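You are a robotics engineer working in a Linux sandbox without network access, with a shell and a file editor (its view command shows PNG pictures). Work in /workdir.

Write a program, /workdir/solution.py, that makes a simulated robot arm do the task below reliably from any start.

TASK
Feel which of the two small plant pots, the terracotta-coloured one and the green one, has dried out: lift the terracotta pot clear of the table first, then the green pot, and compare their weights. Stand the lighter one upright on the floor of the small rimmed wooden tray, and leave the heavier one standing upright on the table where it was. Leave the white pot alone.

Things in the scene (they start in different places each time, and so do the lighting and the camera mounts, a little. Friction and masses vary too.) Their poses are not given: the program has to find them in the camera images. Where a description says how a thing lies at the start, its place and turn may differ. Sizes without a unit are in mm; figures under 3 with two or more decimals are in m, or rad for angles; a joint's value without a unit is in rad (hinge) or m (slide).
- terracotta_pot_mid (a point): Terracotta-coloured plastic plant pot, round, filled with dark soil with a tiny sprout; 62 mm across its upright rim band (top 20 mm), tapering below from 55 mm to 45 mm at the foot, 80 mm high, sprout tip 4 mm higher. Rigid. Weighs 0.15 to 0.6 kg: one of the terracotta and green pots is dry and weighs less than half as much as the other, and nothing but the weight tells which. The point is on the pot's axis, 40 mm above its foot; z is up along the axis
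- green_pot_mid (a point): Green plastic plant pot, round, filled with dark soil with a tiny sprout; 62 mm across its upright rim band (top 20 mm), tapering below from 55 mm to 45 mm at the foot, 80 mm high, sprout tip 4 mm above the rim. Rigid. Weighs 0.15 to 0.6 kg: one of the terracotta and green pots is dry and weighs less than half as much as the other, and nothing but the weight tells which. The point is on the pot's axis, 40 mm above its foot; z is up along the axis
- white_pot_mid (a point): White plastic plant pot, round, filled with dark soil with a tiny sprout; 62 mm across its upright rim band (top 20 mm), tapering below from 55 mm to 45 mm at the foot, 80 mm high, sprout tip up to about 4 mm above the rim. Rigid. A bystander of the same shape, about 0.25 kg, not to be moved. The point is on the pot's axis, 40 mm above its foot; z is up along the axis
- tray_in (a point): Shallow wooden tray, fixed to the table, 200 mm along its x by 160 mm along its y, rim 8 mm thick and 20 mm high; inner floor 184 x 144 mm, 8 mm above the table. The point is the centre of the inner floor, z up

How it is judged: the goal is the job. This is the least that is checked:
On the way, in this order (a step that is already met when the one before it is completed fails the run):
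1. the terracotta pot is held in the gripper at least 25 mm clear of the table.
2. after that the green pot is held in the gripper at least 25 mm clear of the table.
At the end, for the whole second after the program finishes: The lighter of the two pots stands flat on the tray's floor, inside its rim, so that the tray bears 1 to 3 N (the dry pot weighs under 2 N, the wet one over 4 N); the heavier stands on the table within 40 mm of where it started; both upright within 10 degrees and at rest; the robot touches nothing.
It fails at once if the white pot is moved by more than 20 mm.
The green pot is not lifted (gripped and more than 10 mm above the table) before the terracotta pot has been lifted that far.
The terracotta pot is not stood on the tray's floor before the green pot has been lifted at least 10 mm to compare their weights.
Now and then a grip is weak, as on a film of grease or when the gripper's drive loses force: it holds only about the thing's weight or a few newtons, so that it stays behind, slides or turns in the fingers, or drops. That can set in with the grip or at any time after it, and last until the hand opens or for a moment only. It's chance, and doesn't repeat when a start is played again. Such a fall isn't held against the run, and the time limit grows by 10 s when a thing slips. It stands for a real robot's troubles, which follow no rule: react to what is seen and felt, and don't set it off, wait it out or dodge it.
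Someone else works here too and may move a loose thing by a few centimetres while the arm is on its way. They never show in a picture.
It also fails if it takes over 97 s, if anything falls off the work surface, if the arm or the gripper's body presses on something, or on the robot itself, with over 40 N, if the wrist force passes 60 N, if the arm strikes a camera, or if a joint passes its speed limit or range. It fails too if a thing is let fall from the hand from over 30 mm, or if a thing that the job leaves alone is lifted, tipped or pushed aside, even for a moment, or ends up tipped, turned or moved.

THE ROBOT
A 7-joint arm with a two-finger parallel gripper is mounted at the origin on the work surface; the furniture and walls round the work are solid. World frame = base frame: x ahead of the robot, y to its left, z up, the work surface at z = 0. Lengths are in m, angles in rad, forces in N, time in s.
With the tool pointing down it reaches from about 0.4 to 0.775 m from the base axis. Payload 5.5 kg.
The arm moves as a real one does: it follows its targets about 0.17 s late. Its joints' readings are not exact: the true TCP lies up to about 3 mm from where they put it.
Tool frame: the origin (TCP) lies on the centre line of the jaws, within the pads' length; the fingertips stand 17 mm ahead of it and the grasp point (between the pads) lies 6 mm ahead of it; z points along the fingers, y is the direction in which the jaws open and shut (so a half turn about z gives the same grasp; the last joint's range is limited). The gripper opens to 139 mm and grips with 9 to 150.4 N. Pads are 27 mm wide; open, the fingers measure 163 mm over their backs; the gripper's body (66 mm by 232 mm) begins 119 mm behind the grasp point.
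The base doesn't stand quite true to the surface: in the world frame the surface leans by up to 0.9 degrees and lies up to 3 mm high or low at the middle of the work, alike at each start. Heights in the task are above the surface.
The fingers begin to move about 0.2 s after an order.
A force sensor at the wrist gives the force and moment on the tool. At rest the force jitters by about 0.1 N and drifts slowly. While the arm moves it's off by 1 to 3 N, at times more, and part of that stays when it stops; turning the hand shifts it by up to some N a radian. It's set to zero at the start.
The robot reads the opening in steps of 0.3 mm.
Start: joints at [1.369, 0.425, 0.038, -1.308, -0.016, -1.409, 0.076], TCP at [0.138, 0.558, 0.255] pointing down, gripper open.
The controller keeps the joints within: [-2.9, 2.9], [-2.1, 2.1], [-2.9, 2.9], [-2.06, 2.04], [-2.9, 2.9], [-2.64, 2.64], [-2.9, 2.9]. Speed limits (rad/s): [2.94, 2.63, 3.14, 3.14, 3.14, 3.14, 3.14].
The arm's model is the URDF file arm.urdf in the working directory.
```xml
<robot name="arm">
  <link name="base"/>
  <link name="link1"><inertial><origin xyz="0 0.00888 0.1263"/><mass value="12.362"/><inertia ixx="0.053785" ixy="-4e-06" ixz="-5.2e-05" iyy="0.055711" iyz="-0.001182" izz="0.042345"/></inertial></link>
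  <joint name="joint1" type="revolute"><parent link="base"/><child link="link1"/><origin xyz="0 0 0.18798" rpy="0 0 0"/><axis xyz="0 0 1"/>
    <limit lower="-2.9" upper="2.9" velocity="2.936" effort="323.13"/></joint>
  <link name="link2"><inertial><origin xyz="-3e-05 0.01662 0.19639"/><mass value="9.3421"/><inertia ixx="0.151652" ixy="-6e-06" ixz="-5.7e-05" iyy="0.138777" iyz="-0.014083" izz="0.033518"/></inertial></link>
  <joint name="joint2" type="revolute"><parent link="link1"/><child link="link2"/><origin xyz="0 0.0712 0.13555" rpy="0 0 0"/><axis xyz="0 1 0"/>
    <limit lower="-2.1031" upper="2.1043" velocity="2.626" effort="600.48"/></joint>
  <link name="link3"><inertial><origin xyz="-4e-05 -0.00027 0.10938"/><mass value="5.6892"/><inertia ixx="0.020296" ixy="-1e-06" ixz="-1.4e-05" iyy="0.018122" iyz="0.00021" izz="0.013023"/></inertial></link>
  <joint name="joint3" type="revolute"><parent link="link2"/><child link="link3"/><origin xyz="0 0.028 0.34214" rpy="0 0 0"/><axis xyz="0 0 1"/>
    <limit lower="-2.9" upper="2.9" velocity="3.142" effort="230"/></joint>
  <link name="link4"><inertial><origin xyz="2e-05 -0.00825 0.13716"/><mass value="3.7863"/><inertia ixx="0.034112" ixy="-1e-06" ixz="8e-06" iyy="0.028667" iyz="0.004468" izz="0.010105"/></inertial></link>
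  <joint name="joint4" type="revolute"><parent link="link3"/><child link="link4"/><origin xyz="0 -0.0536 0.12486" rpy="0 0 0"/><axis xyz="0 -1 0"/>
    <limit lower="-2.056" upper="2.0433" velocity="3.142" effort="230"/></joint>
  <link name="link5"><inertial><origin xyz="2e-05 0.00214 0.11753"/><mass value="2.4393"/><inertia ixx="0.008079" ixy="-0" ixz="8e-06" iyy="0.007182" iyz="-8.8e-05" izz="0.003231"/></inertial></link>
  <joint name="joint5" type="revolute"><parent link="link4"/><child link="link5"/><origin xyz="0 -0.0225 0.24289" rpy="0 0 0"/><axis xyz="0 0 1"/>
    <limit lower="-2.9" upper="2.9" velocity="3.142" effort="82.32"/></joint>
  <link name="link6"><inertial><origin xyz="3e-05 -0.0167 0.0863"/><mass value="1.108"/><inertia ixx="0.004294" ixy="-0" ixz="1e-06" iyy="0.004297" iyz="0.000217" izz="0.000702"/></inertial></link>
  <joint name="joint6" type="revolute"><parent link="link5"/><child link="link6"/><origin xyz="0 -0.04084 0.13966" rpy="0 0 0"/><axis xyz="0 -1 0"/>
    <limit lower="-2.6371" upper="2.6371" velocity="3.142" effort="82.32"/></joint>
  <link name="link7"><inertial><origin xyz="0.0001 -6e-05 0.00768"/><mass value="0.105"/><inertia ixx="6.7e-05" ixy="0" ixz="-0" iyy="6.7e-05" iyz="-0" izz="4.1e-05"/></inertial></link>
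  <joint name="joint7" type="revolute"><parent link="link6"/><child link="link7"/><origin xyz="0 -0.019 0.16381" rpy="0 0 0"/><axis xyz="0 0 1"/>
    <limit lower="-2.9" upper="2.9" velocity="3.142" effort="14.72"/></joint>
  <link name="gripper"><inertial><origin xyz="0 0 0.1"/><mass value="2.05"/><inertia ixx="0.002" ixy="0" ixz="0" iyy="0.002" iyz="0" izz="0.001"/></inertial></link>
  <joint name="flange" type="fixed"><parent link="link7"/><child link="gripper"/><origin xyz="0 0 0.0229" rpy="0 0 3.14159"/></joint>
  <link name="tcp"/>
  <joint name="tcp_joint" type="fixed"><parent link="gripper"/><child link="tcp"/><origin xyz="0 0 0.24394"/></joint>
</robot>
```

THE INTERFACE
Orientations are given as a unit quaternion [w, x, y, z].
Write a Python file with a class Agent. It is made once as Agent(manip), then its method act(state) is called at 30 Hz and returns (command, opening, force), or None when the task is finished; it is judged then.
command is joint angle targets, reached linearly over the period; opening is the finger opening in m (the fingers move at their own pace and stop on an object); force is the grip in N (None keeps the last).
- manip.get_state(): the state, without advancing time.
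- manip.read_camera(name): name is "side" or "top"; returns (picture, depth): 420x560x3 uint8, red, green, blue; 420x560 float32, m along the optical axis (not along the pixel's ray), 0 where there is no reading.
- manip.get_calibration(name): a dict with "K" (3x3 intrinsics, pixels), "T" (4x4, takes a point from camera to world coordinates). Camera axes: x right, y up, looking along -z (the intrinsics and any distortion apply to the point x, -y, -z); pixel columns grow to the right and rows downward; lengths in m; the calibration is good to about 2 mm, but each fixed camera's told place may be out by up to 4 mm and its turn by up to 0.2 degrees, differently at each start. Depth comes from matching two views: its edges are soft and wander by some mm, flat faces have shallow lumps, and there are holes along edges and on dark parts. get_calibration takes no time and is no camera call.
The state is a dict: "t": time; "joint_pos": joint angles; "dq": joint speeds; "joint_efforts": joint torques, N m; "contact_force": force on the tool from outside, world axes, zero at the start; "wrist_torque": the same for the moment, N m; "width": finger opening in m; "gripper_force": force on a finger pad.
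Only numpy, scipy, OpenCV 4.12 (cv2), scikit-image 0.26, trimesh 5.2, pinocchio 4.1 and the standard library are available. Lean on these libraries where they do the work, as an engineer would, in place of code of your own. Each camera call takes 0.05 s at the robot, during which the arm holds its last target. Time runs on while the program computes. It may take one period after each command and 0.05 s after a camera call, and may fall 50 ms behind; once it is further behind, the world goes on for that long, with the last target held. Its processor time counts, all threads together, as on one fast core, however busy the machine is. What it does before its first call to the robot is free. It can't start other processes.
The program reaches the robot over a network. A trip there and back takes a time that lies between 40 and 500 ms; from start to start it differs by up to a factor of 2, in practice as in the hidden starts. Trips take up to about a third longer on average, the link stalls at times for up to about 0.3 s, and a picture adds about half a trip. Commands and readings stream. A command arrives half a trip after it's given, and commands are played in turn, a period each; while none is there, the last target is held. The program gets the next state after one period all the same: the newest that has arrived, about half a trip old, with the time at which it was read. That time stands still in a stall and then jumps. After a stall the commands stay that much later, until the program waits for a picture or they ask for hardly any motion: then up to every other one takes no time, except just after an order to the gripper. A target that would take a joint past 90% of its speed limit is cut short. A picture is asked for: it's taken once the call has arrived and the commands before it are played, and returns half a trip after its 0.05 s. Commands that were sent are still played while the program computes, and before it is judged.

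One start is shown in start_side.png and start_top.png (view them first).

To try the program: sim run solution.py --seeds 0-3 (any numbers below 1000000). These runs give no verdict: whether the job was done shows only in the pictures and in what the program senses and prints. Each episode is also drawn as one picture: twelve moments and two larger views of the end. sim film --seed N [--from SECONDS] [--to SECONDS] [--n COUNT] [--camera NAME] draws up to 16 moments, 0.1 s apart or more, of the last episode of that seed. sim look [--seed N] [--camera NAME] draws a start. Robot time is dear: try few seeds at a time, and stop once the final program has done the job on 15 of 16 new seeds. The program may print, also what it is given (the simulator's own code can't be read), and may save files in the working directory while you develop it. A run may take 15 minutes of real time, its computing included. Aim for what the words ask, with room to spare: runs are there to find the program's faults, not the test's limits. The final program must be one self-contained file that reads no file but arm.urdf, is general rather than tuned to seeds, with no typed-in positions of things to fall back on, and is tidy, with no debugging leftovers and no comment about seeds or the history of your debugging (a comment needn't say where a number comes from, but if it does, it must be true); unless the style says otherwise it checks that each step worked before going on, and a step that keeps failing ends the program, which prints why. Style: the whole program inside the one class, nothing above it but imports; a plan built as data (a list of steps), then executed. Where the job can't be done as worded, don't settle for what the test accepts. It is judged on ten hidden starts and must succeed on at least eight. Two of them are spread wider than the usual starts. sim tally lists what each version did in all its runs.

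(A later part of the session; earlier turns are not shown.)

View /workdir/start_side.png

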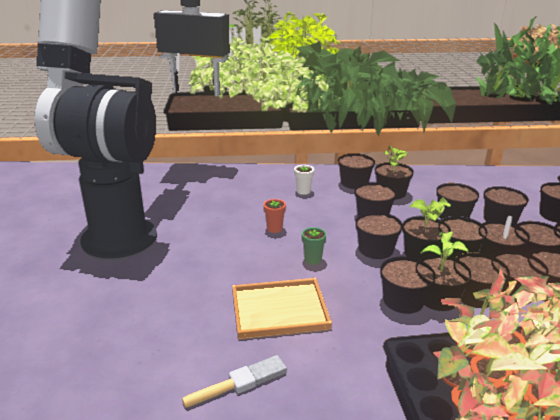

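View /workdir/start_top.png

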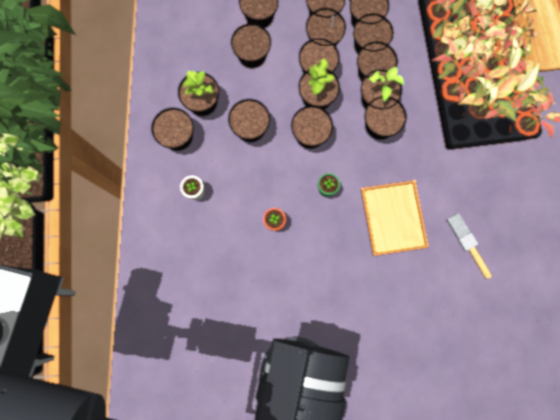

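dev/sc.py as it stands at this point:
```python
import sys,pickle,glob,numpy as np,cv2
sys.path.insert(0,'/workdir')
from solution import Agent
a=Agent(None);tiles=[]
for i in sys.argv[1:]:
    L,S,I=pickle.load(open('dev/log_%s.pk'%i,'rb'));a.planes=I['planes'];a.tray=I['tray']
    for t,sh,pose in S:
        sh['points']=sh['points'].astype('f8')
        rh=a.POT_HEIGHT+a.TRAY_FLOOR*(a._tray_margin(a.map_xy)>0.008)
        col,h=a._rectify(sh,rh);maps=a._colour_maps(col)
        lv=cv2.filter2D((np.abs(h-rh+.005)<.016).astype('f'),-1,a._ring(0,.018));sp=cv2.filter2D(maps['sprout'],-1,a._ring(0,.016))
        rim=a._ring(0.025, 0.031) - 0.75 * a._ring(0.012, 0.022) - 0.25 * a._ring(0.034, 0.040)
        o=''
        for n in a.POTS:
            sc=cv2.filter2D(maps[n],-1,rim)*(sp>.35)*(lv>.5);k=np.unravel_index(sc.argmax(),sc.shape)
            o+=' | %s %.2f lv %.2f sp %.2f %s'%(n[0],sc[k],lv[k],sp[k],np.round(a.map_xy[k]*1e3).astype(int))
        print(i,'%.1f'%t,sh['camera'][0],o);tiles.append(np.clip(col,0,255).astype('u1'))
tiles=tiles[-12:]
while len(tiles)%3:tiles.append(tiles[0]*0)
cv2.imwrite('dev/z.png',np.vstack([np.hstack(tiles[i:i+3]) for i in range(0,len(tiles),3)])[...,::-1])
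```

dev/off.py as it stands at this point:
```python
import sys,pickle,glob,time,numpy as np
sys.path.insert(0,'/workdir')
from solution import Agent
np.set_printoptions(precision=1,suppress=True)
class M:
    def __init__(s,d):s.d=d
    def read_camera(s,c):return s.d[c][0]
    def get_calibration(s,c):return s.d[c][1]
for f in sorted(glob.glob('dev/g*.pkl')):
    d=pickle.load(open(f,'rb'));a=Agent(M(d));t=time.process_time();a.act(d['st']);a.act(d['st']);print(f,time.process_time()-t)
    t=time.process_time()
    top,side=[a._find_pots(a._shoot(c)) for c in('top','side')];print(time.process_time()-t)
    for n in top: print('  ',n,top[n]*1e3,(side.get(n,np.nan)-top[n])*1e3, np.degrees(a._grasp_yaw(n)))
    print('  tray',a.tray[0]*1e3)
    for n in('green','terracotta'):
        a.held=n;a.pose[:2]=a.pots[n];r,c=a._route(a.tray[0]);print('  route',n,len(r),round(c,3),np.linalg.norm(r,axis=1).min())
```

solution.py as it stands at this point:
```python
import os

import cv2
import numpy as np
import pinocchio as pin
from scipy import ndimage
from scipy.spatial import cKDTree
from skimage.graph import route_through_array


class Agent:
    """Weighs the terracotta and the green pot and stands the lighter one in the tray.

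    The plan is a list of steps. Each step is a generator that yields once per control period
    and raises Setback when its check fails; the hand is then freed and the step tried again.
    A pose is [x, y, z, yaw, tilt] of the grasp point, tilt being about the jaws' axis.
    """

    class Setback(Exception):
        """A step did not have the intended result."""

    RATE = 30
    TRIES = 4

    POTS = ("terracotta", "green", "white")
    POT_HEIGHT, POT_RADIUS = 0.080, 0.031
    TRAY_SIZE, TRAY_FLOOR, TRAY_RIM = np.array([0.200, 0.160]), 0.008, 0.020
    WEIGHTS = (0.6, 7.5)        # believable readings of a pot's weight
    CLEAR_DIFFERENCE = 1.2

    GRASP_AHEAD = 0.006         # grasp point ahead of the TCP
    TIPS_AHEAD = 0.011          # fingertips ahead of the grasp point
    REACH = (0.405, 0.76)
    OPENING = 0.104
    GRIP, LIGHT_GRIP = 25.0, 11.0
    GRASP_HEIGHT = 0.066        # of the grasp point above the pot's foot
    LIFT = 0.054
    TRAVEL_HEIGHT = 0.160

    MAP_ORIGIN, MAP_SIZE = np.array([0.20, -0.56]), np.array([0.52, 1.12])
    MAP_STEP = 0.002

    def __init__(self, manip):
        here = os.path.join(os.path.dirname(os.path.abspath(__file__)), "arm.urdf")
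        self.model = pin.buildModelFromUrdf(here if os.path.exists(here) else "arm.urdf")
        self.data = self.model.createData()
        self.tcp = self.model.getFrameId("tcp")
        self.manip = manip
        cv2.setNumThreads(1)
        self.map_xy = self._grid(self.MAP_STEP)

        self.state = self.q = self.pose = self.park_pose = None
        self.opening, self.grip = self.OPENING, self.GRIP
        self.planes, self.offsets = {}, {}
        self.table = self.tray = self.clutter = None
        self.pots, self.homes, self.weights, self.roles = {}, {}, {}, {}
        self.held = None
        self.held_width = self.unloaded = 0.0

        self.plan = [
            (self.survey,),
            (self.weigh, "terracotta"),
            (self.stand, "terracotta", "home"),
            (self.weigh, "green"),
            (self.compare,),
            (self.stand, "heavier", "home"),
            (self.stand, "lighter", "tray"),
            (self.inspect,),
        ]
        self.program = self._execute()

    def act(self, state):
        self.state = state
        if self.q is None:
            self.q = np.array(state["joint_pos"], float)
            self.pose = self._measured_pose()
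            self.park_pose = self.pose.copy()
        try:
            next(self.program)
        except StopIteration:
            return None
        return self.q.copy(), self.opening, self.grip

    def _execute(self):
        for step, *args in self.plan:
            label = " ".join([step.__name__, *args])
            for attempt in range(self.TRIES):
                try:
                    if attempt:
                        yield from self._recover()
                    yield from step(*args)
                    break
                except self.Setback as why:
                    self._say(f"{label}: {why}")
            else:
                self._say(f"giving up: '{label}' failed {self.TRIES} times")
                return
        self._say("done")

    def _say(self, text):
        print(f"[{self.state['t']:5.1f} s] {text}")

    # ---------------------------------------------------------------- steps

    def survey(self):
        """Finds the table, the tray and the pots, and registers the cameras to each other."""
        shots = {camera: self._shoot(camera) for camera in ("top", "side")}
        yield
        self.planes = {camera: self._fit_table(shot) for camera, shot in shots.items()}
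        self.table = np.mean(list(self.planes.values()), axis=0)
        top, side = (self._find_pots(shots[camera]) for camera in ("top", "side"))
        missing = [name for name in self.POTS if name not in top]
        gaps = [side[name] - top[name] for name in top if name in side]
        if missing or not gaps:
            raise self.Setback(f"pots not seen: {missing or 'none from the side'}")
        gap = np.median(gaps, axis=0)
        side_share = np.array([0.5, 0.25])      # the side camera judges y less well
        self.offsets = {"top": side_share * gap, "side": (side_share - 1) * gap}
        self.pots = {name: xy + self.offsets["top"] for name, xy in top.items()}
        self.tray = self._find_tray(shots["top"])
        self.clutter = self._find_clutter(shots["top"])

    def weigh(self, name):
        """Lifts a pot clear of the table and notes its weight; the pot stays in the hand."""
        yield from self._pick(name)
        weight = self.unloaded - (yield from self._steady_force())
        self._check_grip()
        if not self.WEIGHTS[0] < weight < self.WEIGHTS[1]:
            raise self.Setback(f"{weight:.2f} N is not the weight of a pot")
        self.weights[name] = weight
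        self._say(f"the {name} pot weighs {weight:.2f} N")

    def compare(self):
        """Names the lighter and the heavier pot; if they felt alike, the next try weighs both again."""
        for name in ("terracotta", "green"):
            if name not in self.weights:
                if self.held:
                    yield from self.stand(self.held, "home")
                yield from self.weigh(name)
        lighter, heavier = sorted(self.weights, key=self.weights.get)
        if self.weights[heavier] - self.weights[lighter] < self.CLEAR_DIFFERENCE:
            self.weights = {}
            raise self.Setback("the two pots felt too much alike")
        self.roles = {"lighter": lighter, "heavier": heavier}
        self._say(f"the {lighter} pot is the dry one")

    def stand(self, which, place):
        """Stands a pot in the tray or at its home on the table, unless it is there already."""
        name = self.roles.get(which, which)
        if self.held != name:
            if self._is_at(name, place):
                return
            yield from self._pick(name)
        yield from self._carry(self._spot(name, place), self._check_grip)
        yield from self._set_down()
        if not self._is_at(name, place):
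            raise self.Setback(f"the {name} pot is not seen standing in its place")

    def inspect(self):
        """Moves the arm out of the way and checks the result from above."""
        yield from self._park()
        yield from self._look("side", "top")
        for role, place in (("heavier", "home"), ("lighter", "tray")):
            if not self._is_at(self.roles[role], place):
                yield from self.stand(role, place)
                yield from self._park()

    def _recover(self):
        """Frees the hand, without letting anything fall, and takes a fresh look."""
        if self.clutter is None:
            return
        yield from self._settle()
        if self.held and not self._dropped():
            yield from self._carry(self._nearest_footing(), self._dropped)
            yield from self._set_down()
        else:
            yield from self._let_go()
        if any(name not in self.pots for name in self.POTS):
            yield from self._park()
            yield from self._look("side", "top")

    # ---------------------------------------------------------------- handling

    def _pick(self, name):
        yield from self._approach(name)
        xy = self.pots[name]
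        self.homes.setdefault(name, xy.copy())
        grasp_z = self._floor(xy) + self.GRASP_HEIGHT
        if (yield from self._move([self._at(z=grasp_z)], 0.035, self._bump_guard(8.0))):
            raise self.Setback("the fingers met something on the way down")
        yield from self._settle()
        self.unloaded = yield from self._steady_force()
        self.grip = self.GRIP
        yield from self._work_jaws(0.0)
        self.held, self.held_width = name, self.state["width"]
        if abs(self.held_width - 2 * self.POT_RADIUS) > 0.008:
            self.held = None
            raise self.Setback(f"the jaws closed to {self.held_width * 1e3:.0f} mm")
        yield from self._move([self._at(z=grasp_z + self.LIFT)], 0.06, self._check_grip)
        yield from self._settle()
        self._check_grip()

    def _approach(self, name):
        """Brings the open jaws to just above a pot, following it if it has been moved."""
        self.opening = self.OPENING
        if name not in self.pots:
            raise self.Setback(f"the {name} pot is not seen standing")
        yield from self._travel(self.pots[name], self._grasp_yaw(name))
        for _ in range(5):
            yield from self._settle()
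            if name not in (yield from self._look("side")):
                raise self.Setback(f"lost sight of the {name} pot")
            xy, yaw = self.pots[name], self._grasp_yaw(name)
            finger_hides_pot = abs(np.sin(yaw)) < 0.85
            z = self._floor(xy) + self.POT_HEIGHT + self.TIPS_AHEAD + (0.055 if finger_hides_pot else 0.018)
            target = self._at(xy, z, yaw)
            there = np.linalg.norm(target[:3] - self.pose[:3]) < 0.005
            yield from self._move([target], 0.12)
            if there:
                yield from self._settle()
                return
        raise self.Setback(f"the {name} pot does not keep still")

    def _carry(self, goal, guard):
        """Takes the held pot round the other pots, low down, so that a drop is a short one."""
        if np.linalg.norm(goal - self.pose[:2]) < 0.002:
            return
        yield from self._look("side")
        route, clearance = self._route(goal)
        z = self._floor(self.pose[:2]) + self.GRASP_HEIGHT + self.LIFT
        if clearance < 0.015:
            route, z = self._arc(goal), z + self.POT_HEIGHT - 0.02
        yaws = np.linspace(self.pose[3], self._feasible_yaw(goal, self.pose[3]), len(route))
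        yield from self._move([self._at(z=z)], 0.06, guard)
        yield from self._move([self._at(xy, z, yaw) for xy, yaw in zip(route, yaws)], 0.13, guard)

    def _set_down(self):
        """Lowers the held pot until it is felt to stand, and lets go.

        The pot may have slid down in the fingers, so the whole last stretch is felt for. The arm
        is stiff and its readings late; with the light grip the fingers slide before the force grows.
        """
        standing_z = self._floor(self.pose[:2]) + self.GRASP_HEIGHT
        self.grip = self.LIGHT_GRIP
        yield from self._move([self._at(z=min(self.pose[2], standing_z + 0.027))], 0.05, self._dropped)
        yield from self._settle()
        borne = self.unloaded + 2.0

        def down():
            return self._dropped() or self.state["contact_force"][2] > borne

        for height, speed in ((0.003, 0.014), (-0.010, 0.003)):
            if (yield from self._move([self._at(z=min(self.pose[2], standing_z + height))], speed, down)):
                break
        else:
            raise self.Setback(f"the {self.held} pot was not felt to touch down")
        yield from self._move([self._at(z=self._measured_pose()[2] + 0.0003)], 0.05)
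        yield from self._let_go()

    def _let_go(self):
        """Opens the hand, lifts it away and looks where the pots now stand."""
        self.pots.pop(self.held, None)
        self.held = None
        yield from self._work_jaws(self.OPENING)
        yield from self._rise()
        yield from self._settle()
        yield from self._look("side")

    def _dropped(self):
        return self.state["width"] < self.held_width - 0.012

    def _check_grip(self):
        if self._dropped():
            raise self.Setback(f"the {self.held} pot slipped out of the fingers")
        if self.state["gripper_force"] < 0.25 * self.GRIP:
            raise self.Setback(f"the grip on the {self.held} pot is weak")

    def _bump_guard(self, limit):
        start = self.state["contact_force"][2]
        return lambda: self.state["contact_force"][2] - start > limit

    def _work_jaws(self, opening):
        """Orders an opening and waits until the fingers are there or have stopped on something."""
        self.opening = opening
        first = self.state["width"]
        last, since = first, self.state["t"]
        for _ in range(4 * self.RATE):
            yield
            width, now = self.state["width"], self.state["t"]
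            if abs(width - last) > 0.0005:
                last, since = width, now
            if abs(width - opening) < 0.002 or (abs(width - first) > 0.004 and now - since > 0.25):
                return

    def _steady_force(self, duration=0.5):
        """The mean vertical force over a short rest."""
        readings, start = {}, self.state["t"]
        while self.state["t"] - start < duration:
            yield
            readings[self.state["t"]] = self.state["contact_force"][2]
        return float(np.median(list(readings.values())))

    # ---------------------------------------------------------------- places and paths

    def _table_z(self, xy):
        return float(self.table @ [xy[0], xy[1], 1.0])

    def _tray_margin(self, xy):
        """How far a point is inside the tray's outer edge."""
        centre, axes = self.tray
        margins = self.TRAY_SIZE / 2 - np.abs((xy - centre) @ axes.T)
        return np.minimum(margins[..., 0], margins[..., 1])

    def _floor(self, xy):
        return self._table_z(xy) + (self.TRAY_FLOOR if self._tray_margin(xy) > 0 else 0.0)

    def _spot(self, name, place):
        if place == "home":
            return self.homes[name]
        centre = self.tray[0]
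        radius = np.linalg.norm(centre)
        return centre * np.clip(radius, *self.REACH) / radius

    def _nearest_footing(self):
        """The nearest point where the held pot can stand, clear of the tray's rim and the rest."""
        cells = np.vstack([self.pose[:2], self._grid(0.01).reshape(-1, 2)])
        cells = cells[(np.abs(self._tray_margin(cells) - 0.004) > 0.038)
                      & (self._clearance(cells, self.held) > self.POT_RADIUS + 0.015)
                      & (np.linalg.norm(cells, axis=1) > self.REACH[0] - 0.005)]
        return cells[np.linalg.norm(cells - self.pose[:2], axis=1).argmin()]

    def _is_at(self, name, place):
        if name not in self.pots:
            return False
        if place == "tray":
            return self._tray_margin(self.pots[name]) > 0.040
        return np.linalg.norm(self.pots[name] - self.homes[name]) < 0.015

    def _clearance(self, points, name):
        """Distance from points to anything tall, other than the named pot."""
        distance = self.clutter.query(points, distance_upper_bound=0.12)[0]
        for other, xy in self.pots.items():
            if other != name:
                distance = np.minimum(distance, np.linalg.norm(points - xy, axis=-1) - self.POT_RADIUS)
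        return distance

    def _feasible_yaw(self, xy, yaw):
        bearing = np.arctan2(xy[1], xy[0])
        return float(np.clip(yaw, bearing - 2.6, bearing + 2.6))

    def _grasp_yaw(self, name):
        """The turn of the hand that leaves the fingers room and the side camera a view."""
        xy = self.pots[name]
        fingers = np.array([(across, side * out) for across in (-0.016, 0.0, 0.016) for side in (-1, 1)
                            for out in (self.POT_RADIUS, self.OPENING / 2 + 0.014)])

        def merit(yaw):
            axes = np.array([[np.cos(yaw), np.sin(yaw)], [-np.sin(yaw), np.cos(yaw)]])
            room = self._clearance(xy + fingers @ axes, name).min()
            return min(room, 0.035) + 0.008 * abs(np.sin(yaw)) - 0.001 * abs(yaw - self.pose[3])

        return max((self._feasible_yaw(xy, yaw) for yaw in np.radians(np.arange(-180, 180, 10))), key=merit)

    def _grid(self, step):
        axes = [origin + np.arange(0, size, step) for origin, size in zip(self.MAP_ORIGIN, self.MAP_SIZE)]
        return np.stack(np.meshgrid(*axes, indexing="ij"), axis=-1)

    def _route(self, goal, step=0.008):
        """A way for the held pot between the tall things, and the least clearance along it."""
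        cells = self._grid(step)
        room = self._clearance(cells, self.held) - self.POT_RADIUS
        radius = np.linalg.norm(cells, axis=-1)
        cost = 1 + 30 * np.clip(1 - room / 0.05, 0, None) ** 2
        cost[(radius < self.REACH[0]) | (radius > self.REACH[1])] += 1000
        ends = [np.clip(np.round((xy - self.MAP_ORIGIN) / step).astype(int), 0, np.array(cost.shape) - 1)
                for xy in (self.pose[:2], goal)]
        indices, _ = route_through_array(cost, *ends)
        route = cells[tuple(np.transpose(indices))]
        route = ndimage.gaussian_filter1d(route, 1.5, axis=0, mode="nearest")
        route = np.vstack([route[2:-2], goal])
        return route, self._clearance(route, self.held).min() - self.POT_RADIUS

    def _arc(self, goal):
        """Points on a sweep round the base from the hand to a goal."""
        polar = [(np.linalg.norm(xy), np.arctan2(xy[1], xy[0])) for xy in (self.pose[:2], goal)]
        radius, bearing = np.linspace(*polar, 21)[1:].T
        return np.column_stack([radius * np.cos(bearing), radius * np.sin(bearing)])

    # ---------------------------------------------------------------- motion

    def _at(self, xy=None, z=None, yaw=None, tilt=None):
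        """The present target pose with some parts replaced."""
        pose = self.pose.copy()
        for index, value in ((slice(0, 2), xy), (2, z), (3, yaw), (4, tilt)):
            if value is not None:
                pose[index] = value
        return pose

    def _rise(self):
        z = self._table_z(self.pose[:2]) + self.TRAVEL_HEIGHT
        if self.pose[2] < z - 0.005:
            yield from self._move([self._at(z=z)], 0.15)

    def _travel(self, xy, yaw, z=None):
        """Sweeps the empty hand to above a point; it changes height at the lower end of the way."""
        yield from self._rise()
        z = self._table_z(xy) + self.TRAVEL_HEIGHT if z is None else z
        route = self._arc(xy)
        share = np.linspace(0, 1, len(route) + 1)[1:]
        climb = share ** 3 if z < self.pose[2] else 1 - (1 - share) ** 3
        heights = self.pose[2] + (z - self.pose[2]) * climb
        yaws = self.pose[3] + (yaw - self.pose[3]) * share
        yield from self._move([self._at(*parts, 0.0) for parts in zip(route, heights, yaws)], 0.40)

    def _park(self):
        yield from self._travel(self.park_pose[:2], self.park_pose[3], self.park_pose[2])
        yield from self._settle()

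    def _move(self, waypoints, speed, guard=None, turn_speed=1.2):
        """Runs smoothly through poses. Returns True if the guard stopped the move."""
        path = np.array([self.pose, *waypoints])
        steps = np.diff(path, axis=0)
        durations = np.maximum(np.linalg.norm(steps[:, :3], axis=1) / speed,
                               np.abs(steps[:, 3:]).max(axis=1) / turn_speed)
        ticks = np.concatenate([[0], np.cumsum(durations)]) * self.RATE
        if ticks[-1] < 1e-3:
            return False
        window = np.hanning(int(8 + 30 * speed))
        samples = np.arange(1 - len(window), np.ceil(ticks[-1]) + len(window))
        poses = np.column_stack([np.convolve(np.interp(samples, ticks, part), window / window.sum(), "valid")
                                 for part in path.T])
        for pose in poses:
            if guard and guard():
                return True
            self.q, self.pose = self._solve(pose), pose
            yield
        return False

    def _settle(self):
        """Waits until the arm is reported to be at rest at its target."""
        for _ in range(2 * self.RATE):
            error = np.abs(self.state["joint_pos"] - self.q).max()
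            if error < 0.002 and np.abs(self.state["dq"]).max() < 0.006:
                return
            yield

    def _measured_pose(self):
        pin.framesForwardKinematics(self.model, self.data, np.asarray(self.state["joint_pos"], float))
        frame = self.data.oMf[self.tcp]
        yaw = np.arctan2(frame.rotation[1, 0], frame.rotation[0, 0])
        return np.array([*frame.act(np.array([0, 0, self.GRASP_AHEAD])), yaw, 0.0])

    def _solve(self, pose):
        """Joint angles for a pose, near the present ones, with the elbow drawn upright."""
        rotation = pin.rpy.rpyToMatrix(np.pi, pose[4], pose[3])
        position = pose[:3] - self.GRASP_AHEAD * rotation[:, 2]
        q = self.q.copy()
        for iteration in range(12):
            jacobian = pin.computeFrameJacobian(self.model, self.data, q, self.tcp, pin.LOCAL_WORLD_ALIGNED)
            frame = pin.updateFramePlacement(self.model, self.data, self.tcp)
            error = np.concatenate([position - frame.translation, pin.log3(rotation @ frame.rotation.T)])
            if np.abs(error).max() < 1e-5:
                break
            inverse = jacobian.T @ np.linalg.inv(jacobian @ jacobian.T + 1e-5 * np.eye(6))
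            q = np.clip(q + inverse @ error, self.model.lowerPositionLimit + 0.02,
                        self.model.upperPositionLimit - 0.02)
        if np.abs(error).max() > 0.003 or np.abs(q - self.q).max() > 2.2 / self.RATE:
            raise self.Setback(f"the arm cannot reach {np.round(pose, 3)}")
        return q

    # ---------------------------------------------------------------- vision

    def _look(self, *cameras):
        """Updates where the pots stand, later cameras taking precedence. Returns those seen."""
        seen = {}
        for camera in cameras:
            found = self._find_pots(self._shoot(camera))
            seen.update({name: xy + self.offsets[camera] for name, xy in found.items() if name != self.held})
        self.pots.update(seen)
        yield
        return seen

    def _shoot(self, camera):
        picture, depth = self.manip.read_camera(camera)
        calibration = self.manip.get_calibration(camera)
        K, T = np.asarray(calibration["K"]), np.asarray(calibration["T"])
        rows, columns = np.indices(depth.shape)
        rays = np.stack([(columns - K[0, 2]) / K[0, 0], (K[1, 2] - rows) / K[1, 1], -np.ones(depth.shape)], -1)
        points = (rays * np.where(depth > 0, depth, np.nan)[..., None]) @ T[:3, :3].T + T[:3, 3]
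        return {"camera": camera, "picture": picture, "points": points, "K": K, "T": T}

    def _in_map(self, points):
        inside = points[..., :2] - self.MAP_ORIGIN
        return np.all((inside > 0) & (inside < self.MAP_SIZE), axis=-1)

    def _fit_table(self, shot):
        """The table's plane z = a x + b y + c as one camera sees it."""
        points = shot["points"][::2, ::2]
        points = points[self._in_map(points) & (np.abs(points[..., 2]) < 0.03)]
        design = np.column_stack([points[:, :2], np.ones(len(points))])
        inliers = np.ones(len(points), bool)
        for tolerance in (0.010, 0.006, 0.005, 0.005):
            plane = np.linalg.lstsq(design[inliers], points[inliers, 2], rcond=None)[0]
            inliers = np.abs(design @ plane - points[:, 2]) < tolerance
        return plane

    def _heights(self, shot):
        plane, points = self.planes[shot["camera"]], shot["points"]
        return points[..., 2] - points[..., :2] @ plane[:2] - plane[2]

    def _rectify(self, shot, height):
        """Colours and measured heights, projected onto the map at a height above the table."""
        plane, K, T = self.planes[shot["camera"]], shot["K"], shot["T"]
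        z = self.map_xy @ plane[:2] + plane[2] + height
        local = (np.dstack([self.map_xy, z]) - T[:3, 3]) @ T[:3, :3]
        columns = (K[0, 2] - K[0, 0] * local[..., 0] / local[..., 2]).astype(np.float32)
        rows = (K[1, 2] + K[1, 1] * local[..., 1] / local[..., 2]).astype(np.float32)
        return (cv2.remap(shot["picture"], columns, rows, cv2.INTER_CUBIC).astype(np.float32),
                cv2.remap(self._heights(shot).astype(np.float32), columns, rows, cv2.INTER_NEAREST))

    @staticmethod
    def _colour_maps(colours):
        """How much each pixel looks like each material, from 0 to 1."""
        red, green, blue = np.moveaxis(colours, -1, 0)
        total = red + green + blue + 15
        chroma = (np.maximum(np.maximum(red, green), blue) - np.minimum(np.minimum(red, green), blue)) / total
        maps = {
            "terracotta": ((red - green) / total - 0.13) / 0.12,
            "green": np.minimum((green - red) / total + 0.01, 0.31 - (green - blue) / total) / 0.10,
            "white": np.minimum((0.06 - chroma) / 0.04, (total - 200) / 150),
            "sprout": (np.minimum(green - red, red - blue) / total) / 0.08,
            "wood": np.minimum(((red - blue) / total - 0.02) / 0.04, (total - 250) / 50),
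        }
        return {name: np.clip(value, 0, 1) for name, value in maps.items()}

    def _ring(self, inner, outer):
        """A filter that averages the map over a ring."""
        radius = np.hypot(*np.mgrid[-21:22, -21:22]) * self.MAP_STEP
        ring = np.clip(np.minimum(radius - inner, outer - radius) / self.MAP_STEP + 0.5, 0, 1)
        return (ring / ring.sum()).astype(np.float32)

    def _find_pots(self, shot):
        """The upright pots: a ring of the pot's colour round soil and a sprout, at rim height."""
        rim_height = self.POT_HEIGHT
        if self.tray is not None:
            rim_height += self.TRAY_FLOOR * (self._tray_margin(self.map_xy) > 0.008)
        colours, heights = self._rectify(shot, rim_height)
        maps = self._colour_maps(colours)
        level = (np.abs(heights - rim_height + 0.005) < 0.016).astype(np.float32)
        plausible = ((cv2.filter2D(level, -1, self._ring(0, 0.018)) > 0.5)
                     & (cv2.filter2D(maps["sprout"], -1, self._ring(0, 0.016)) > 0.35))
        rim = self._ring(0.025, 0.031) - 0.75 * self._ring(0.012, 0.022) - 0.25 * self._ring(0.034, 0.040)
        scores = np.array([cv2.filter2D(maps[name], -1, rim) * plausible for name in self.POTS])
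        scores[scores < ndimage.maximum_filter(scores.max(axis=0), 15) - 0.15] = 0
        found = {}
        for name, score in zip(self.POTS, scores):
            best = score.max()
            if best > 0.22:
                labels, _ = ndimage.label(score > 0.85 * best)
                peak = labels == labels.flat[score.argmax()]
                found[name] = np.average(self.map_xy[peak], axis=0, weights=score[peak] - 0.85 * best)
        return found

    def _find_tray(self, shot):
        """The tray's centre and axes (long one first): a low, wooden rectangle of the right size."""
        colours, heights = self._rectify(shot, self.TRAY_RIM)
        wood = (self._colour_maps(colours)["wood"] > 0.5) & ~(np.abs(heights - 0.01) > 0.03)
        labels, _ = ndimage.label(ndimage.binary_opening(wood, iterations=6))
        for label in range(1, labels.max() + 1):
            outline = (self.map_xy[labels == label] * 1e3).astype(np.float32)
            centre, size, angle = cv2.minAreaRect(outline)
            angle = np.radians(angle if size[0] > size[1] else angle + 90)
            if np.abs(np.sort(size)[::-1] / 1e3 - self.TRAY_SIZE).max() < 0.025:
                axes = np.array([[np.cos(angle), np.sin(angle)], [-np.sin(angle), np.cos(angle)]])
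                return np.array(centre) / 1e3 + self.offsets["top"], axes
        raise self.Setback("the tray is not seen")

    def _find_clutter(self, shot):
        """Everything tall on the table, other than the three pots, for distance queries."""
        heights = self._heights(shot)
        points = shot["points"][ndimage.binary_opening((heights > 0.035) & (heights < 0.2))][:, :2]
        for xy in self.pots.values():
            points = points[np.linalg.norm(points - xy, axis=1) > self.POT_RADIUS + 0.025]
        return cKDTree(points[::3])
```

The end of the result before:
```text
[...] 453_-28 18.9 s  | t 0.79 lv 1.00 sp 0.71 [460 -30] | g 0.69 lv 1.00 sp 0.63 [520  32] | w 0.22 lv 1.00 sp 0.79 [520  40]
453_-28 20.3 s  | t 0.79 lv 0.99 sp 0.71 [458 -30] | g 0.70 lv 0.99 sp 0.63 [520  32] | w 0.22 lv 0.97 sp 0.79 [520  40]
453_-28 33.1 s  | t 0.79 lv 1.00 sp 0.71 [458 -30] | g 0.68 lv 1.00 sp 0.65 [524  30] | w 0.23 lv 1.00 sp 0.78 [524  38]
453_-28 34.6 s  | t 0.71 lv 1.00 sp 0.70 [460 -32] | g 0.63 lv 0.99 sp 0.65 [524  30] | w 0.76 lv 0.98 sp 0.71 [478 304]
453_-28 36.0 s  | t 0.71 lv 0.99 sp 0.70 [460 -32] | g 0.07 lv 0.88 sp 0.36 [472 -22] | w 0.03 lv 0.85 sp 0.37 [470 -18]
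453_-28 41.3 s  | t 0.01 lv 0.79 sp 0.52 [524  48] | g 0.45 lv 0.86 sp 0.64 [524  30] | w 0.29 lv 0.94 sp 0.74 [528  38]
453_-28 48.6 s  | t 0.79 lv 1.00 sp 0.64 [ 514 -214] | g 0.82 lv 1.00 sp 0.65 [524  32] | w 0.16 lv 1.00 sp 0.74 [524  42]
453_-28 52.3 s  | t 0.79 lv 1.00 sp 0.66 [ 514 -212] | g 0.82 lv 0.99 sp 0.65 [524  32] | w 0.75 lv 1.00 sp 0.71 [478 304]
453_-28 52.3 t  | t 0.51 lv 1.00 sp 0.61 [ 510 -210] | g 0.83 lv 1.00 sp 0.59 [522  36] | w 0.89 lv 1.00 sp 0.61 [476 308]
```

```bash
cd /workdir; python - <<'E'
s=open('solution.py').read()
def rep(a,b,new):
    global s
    i=s.index(a);j=s.index(b,i);s=s[:i]+new+s[j:]
def sub(a,b):
    global s
    assert s.count(a)==1,a
    s=s.replace(a,b)
sub('best > 0.22','best > 0.28')
rep('            "white": np.min','            "sprout"','''            "white": np.minimum.reduce([(0.09 - chroma) / 0.04, (total - 200) / 150,
                                        ((green - np.minimum(red, blue)) / total + 0.025) / 0.015]),
''')
sub('''            yield from self._park()
            yield from self._look("side", "top")

    # ---''','''            yield from self._park()
            yield from self._look("side", "top")
        for name in self.POTS[:2]:
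            if name not in self.pots:
                yield from self._set_upright(name)

    # ---''')
sub('''        yield from self._park()
        yield from self._look("side", "top")
        for role''','''        yield from self._park()
        for name in self.roles.values():
            self.pots.pop(name, None)
        yield from self._look("side", "top")
        for role''')
sub('''        self.tray = self._find_tray''','''        self.starts = dict(self.pots)
        self.tray = self._find_tray''')
sub('self.pots, self.homes, self.weights, self.roles = {}, {}, {}, {}','self.pots, self.starts, self.homes, self.weights, self.roles = {}, {}, {}, {}, {}')
rep('    def _pick','    def _approach','''    def _pick(self, name):
        yield from self._approach(name)
        xy = self.pots[name]
        # If someone has shifted the pot, its home is halfway: close to both places where it stood.
        shifted = np.linalg.norm(xy - self.starts[name]) > 0.015
        self.homes.setdefault(name, (xy + self.starts[name]) / 2 if shifted else self.pose[:2].copy())
        grasp_z = self._floor(xy) + self.GRASP_HEIGHT
        yield from self._grasp(name, grasp_z, self.GRIP)
        yield from self._move([self._at(z=grasp_z + self.LIFT)], 0.06, self._check_grip)
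        yield from self._settle()
        self._check_grip()

    def _grasp(self, name, z, force):
        """Lowers the open jaws round a pot's rim band and closes them."""
        if (yield from self._move([self._at(z=z)], 0.035, self._bump_guard(6.0))):
            yield from self._move([self._at(z=self._measured_pose()[2] + 0.02)], 0.15)
            raise self.Setback("the fingers met something on the way down")
        yield from self._settle()
        self.unloaded = yield from self._steady_force(0.4)
        self.grip = force
        yield from self._work_jaws(0.0)
        width = self.state["width"]
        if abs(width - 2 * self.POT_RADIUS) > 0.009:
            self.pots.pop(name, None)
            raise self.Setback(f"the jaws closed to {width * 1e3:.0f} mm")
        self.held, self.held_width = name, width

''')
sub('self._steady_force())','self._steady_force(0.5))')
sub('def _steady_force(self, duration=0.5)','def _steady_force(self, duration)')
sub('The mean vertical force','The typical vertical force')
sub('''        if name not in self.pots:
            raise self.Setback(f"the {name} pot is not seen standing")
''','''        if name not in self.pots:
            raise self.Setback(f"the {name} pot is not seen standing")
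''')
sub('''                raise self.Setback(f"lost sight''','''                del self.pots[name]
                raise self.Setback(f"lost sight''')
rep('    def _set_down','    def _let_go','''    def _set_down(self, grasp_height=GRASP_HEIGHT):
        """Lowers the held pot until it is felt to stand, and lets go.

        The pot may have slid down in the fingers, so the whole last stretch is felt for. The arm
        is stiff and its readings late; with the light grip the fingers slide before the force grows.
        """
        standing_z = self._floor(self.pose[:2]) + grasp_height
        yield from self._move([self._at(z=min(self.pose[2], standing_z + 0.027))], 0.06, self._dropped)
        self.grip = self.LIGHT_GRIP
        yield from self._settle()
        hanging = yield from self._steady_force(0.15)

        def down():
            return self._dropped() or self.state["contact_force"][2] > hanging + 2.8

        for height, speed in ((0.003, 0.014), (-0.008, 0.003), (-0.008, 0.003)):
            if (yield from self._move([self._at(z=min(self.pose[2], standing_z + height))], speed, down)):
                yield from self._move([self._at(z=self._measured_pose()[2])], 0.05)
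                if self._dropped() or (yield from self._steady_force(0.2)) > hanging + 1.0:
                    break
        yield from self._let_go()

    def _set_upright(self, name):
        """Picks a fallen pot up by its rim band with the hand tilted, and stands it up."""
        band, heading = self._find_fallen(self._shoot("top"), name)
        self._say(f"the {name} pot has fallen over")
        grasp, turn = self._plan_righting(name, band, heading)
        yield from self._travel(grasp[:2], grasp[3])
        yield from self._move([self._at(tilt=grasp[4])], 0.12, turn_speed=0.8)
        yield from self._move([self._at(z=grasp[2] + 0.055)], 0.12)
        yield from self._grasp(name, grasp[2], self.FIRM_GRIP)
        yield from self._move(turn, 0.10, self._dropped, turn_speed=0.7)
        yield from self._set_down(self.BAND_HEIGHT + 0.002)
        if name not in self.pots:
            yield from self._park()
            yield from self._look("side", "top")

''')
sub('''    def _grid(self''','''    def _plan_righting(self, name, band, heading):
        """The grasp on a fallen pot and the poses that swing it upright: the least tilt that fits."""
        bearing = np.arctan2(band[1], band[0])
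        high = self._table_z(band) + self.TRAVEL_HEIGHT
        spots = self._footings(band[:2], name, 0.06)[:8]
        for lean, sign in product(np.radians([40, 25, 12, 0]), (1, -1)):
            yaw = bearing + (heading + (sign < 0) * np.pi - bearing + np.pi) % (2 * np.pi) - np.pi
            grasp = np.array([*band, yaw, sign * lean])
            above = np.array([*band[:2], high, yaw, sign * lean])
            way_in = [self._at(xy) for xy in self._arc(band)] + [above * [1, 1, 1, 1, 0], above, grasp]
            q = self._rehearse(self.pose, self.q, way_in) if self._hand_fits(grasp, name) else None
            if q is None:
                continue
            tilt = sign * max(lean - self.RIGHTING_TURN, -self.MAX_TILT)
            for spot, swing in product(spots, sorted(np.radians(np.arange(-150, 151, 30)), key=abs)):
                upright = np.array([*spot, high, yaw + swing, tilt])
                standing = upright - [0, 0, high - self._floor(spot) - self.BAND_HEIGHT + 0.008, 0, 0]
                turn = [above, np.array([*upright[:4], above[4]]), upright]
                if self._hand_fits(standing, name) and self._rehearse(grasp, q, [*turn, standing]) is not None:
                    return grasp, turn
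        raise self.Setback(f"there is no room to stand the fallen {name} pot up")

    def _hand_fits(self, pose, name):
        """Whether the open fingers, the gripper's body and the wrist are clear of everything."""
        slabs = [(0.014, self.OPENING / 2 + 0.012, back) for back in (-self.TIPS_AHEAD, 0.03, 0.07)]
        slabs += [(0.033, 0.116, back) for back in (0.119, 0.16, 0.2, 0.24)]
        slabs += [(0.08, 0.08, back) for back in (0.3, 0.37, 0.44, 0.5)]
        local = [(x, y, -back) for thick, wide, back in slabs
                 for x in (-thick, thick) for y in np.linspace(-wide, wide, 6)]
        points = pose[:3] + np.array(local) @ self._rotation(pose).T
        heights = points[:, 2] - self._table_z(pose)
        low = points[heights < self.POT_HEIGHT + 0.025, :2]
        return (heights.min() > 0.005 and np.all(self._clearance(low, name) > 0.008)
                and np.all(self.clutter.query(points[heights < 0.2, :2])[0] > 0.015)
                and np.all(np.abs(points[heights < 0.35, 1]) < self.MAP_SIZE[1] / 2))

    def _grid(self''')
rep('    def _nearest_footing','    def _is_at','''    def _footings(self, xy, name, step):
        """Points where a pot can stand, clear of the tray's rim and the rest, nearest first."""
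        cells = np.vstack([xy, self._grid(step).reshape(-1, 2)])
        cells = cells[(np.abs(self._tray_margin(cells) - 0.004) > 0.038)
                      & (self._clearance(cells, name) > self.POT_RADIUS + 0.015)
                      & (np.linalg.norm(cells, axis=1) > self.REACH[0] - 0.005)]
        return cells[np.argsort(np.linalg.norm(cells - xy, axis=1))]

''')
sub('self._nearest_footing()','self._footings(self.pose[:2], self.held, 0.01)[0]')
sub('''            self.q, self.pose = self._solve(pose), pose
''','''            q = self._solve(pose, self.q)
            if q is None or np.abs(q - self.q).max() > self.JOINT_SPEED / self.RATE:
                raise self.Setback(f"the arm cannot reach {np.round(pose, 3)}")
            self.q, self.pose = q, pose
''')
rep('    def _solve','    # ------','''    @staticmethod
    def _rotation(pose):
        return pin.rpy.rpyToMatrix(np.pi, pose[4], pose[3])

    def _solve(self, pose, q):
        """Joint angles for a pose, near the given ones, or None."""
        rotation = self._rotation(pose)
        position = pose[:3] - self.GRASP_AHEAD * rotation[:, 2]
        for _ in range(15):
            jacobian = pin.computeFrameJacobian(self.model, self.data, q, self.tcp, pin.LOCAL_WORLD_ALIGNED)
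            frame = pin.updateFramePlacement(self.model, self.data, self.tcp)
            error = np.concatenate([position - frame.translation, pin.log3(rotation @ frame.rotation.T)])
            if np.abs(error).max() < 1e-5:
                break
            step = jacobian.T @ np.linalg.solve(jacobian @ jacobian.T + 1e-5 * np.eye(6), error)
            q = np.clip(q + step, self.model.lowerPositionLimit + 0.02, self.model.upperPositionLimit - 0.02)
        return q if np.abs(error).max() < 0.002 else None

    def _rehearse(self, pose, q, waypoints):
        """The joint angles at the end of a path, or None if the arm cannot follow it smoothly."""
        for target in waypoints:
            count = int(np.max(np.abs(target - pose) / [0.015, 0.015, 0.015, 0.1, 0.1])) + 1
            for between in np.linspace(pose, target, count + 1)[1:]:
                last, q = q, self._solve(between, q)
                if q is None or np.abs(q - last).max() > 0.25:
                    return None
            pose = target
        return q

''')
sub('''    def _find_tray''','''    def _find_fallen(self, shot, name):
        """Where a fallen pot's rim band is, and the heading from its foot to its rim."""
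        colours, heights = self._rectify(shot, self.POT_RADIUS)
        paint = self._colour_maps(colours)[name] * ~(np.abs(heights - 0.04) > 0.04)
        blob = cv2.filter2D(paint, -1, self._ring(0, 0.026)) * (self.clutter.query(
            self.map_xy, distance_upper_bound=0.02)[0] > 0.02)
        if blob.max() < 0.6:
            raise self.Setback(f"the {name} pot is not to be seen")
        cell = np.unravel_index(blob.argmax(), blob.shape)
        window = tuple(slice(max(index - 60, 0), index + 60) for index in cell)
        view = shot["T"][:3, 3] - [*self.map_xy[cell], self.POT_RADIUS]
        headings = np.radians(np.arange(0, 360, 5))
        scores = np.array([cv2.filter2D(paint[window] - 0.5, -1, self._fallen_outline(heading, view))
                           for heading in headings])
        turn, *cell = np.unravel_index(scores.argmax(), scores.shape)
        xy = self.map_xy[window][tuple(cell)]
        summit = np.nanpercentile(heights[np.linalg.norm(self.map_xy - xy, axis=-1) < 0.012], 75)
        xy = xy + self.offsets[shot["camera"]]
        z = max(self._floor(xy) + self.POT_RADIUS, self._table_z(xy) + summit - self.POT_RADIUS)
        return np.array([*xy, z]), headings[turn]

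    def _fallen_outline(self, heading, view):
        """The painted parts of a fallen pot as they show on the map, centred on its rim band."""
        frame = pin.rpy.rpyToMatrix(0, self.RIGHTING_TURN, heading)
        angles = np.linspace(0, 2 * np.pi, 24)

        def hull(*circles):
            points = np.vstack([np.column_stack([radius * np.cos(angles), radius * np.sin(angles),
                                                 np.full(len(angles), height - self.BAND_HEIGHT)])
                                for radius, height in circles]) @ frame.T
            cells = (points[:, :2] - points[:, 2:] * view[:2] / view[2]) / self.MAP_STEP + 45
            return cv2.convexHull(np.round(cells[:, ::-1]).astype(np.int32))

        outline = np.zeros((91, 91), np.float32)
        cv2.fillConvexPoly(outline, hull((0.0225, 0.0), (0.0275, 0.06)), 1)
        cv2.fillConvexPoly(outline, hull((self.POT_RADIUS, 0.06), (self.POT_RADIUS, self.POT_HEIGHT)), 1)
        if frame[:, 2] @ view > 0:
            cv2.fillConvexPoly(outline, hull((0.024, self.POT_HEIGHT)), 0)
        return outline

    def _find_tray''')
sub('import os\n','import os\nfrom itertools import product\n')
sub('    GRIP, LIGHT_GRIP = 25.0, 11.0\n','    LIGHT_GRIP, GRIP, FIRM_GRIP = 11.0, 25.0, 60.0\n')
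sub('    TRAVEL_HEIGHT = 0.160\n','''    TRAVEL_HEIGHT = 0.160
    JOINT_SPEED = 2.2
    RIGHTING_TURN = np.radians(82)      # a fallen pot's taper leaves its axis 8 degrees above level
    MAX_TILT = np.radians(72)
''')
sub('POT_HEIGHT, POT_RADIUS = 0.080, 0.031','POT_HEIGHT, POT_RADIUS, BAND_HEIGHT = 0.080, 0.031, 0.070')
open('solution.py','w').write(s)
E
python dev/sc.py 445_30 459_-91 526_162| grep -E ' 0.0 |18.4'
cat > dev/rt.py <<'E'
exec(open('dev/off.py').read().split('for f in')[0])
for f in sorted(glob.glob('dev/g*.pkl')):
    d=pickle.load(open(f,'rb'));a=Agent(M(d));a.act(d['st']);a.act(d['st'])
    for n in ('green','terracotta'):
        o='';tm=0
        for h in range(0,360,30):
            u=np.array([np.cos(np.radians(h)),np.sin(np.radians(h))]);xy=a.pots[n]+.06*u
            t=time.process_time()
            try:
                g,T=a._plan_righting(n,np.r_[xy,a._floor(xy)+.031],np.radians(h));o+=' %3d'%abs(round(np.degrees(g[4])))
            except a.Setback: o+='   X'
            tm=max(tm,time.process_time()-t)
        print(a.pots[n]*1e3,o,round(tm,1))
E
OMP_NUM_THREADS=1 python dev/rt.py
```

```text
445_30 0.0 t  | t 0.80 lv 0.99 sp 0.64 [442  34] | g 0.93 lv 1.00 sp 0.64 [394 218] | w 0.88 lv 1.00 sp 0.64 [ 464 -256]
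445_30 0.0 s  | t 0.72 lv 0.99 sp 0.73 [448  22] | g 0.69 lv 1.00 sp 0.62 [400 202] | w 0.88 lv 0.99 sp 0.68 [ 470 -266]
445_30 18.4 s  | t 0.68 lv 1.00 sp 0.74 [450  22] | g 0.60 lv 0.98 sp 0.56 [400 200] | w 0.88 lv 0.99 sp 0.68 [ 470 -266]
459_-91 0.0 t  | t 0.45 lv 0.99 sp 0.58 [458 -90] | g 0.79 lv 1.00 sp 0.59 [528  52] | w 0.91 lv 1.00 sp 0.58 [ 460 -254]
459_-91 0.0 s  | t 0.74 lv 0.99 sp 0.67 [460 -90] | g 0.80 lv 0.98 sp 0.71 [532  50] | w 0.87 lv 1.00 sp 0.66 [ 462 -254]
526_162 0.0 t  | t 0.71 lv 1.00 sp 0.61 [526 162] | g 0.91 lv 0.98 sp 0.65 [528  14] | w 0.94 lv 0.99 sp 0.62 [522 318]
526_162 0.0 s  | t 0.67 lv 1.00 sp 0.61 [526 160] | g 0.82 lv 1.00 sp 0.68 [526  14] | w 0.68 lv 0.57 sp 0.79 [520 320]
526_162 18.4 s  | t 0.69 lv 1.00 sp 0.63 [528 160] | g 0.83 lv 1.00 sp 0.68 [526  14] | w 0.26 lv 1.00 sp 0.45 [522 176]
[454.6 -10.5]   12  12  25  25  40   0   0  12  40  40  40  12 0.1
[560.3 117.1]    X   X   X   X  40  40  12  25  25   X   X   X 0.2
[526.8  14. ]    0   X   X   0  12  12  12  25  40  40   X   0 0.1
[525.8 162.8]    0   X   X  12  12  40   X   X  12  12   X   0 0.7
[396.3 215.2]   25  40  25  25  25  12   X   0   0  25  25  25 0.3
[445.3  31.5]   25  12  25  25  25   0   0   0  40  40  12  25 0.4
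[519.2  37.3]    0   X   X  40  40   X   X   X   X   X   X   0 0.2
[452.9 -26.1]    X   X   X   X   X   0   0  12  40  40  40   X 0.3
[467.3  53.7]   12  25  12  40  40   0   0  12  40  40  12  12 0.3
[ 419.4 -171.1]    X  25  25  40   X   X  12   X   X   X   X   X 0.3
[ 481.9 -154.3]    X   X   X  25  25   0  12   X   X   X   X   X 0.6
[514.2  16.5]    0   X   X  40  40  12   0  12  25   X   X   0 0.2
```

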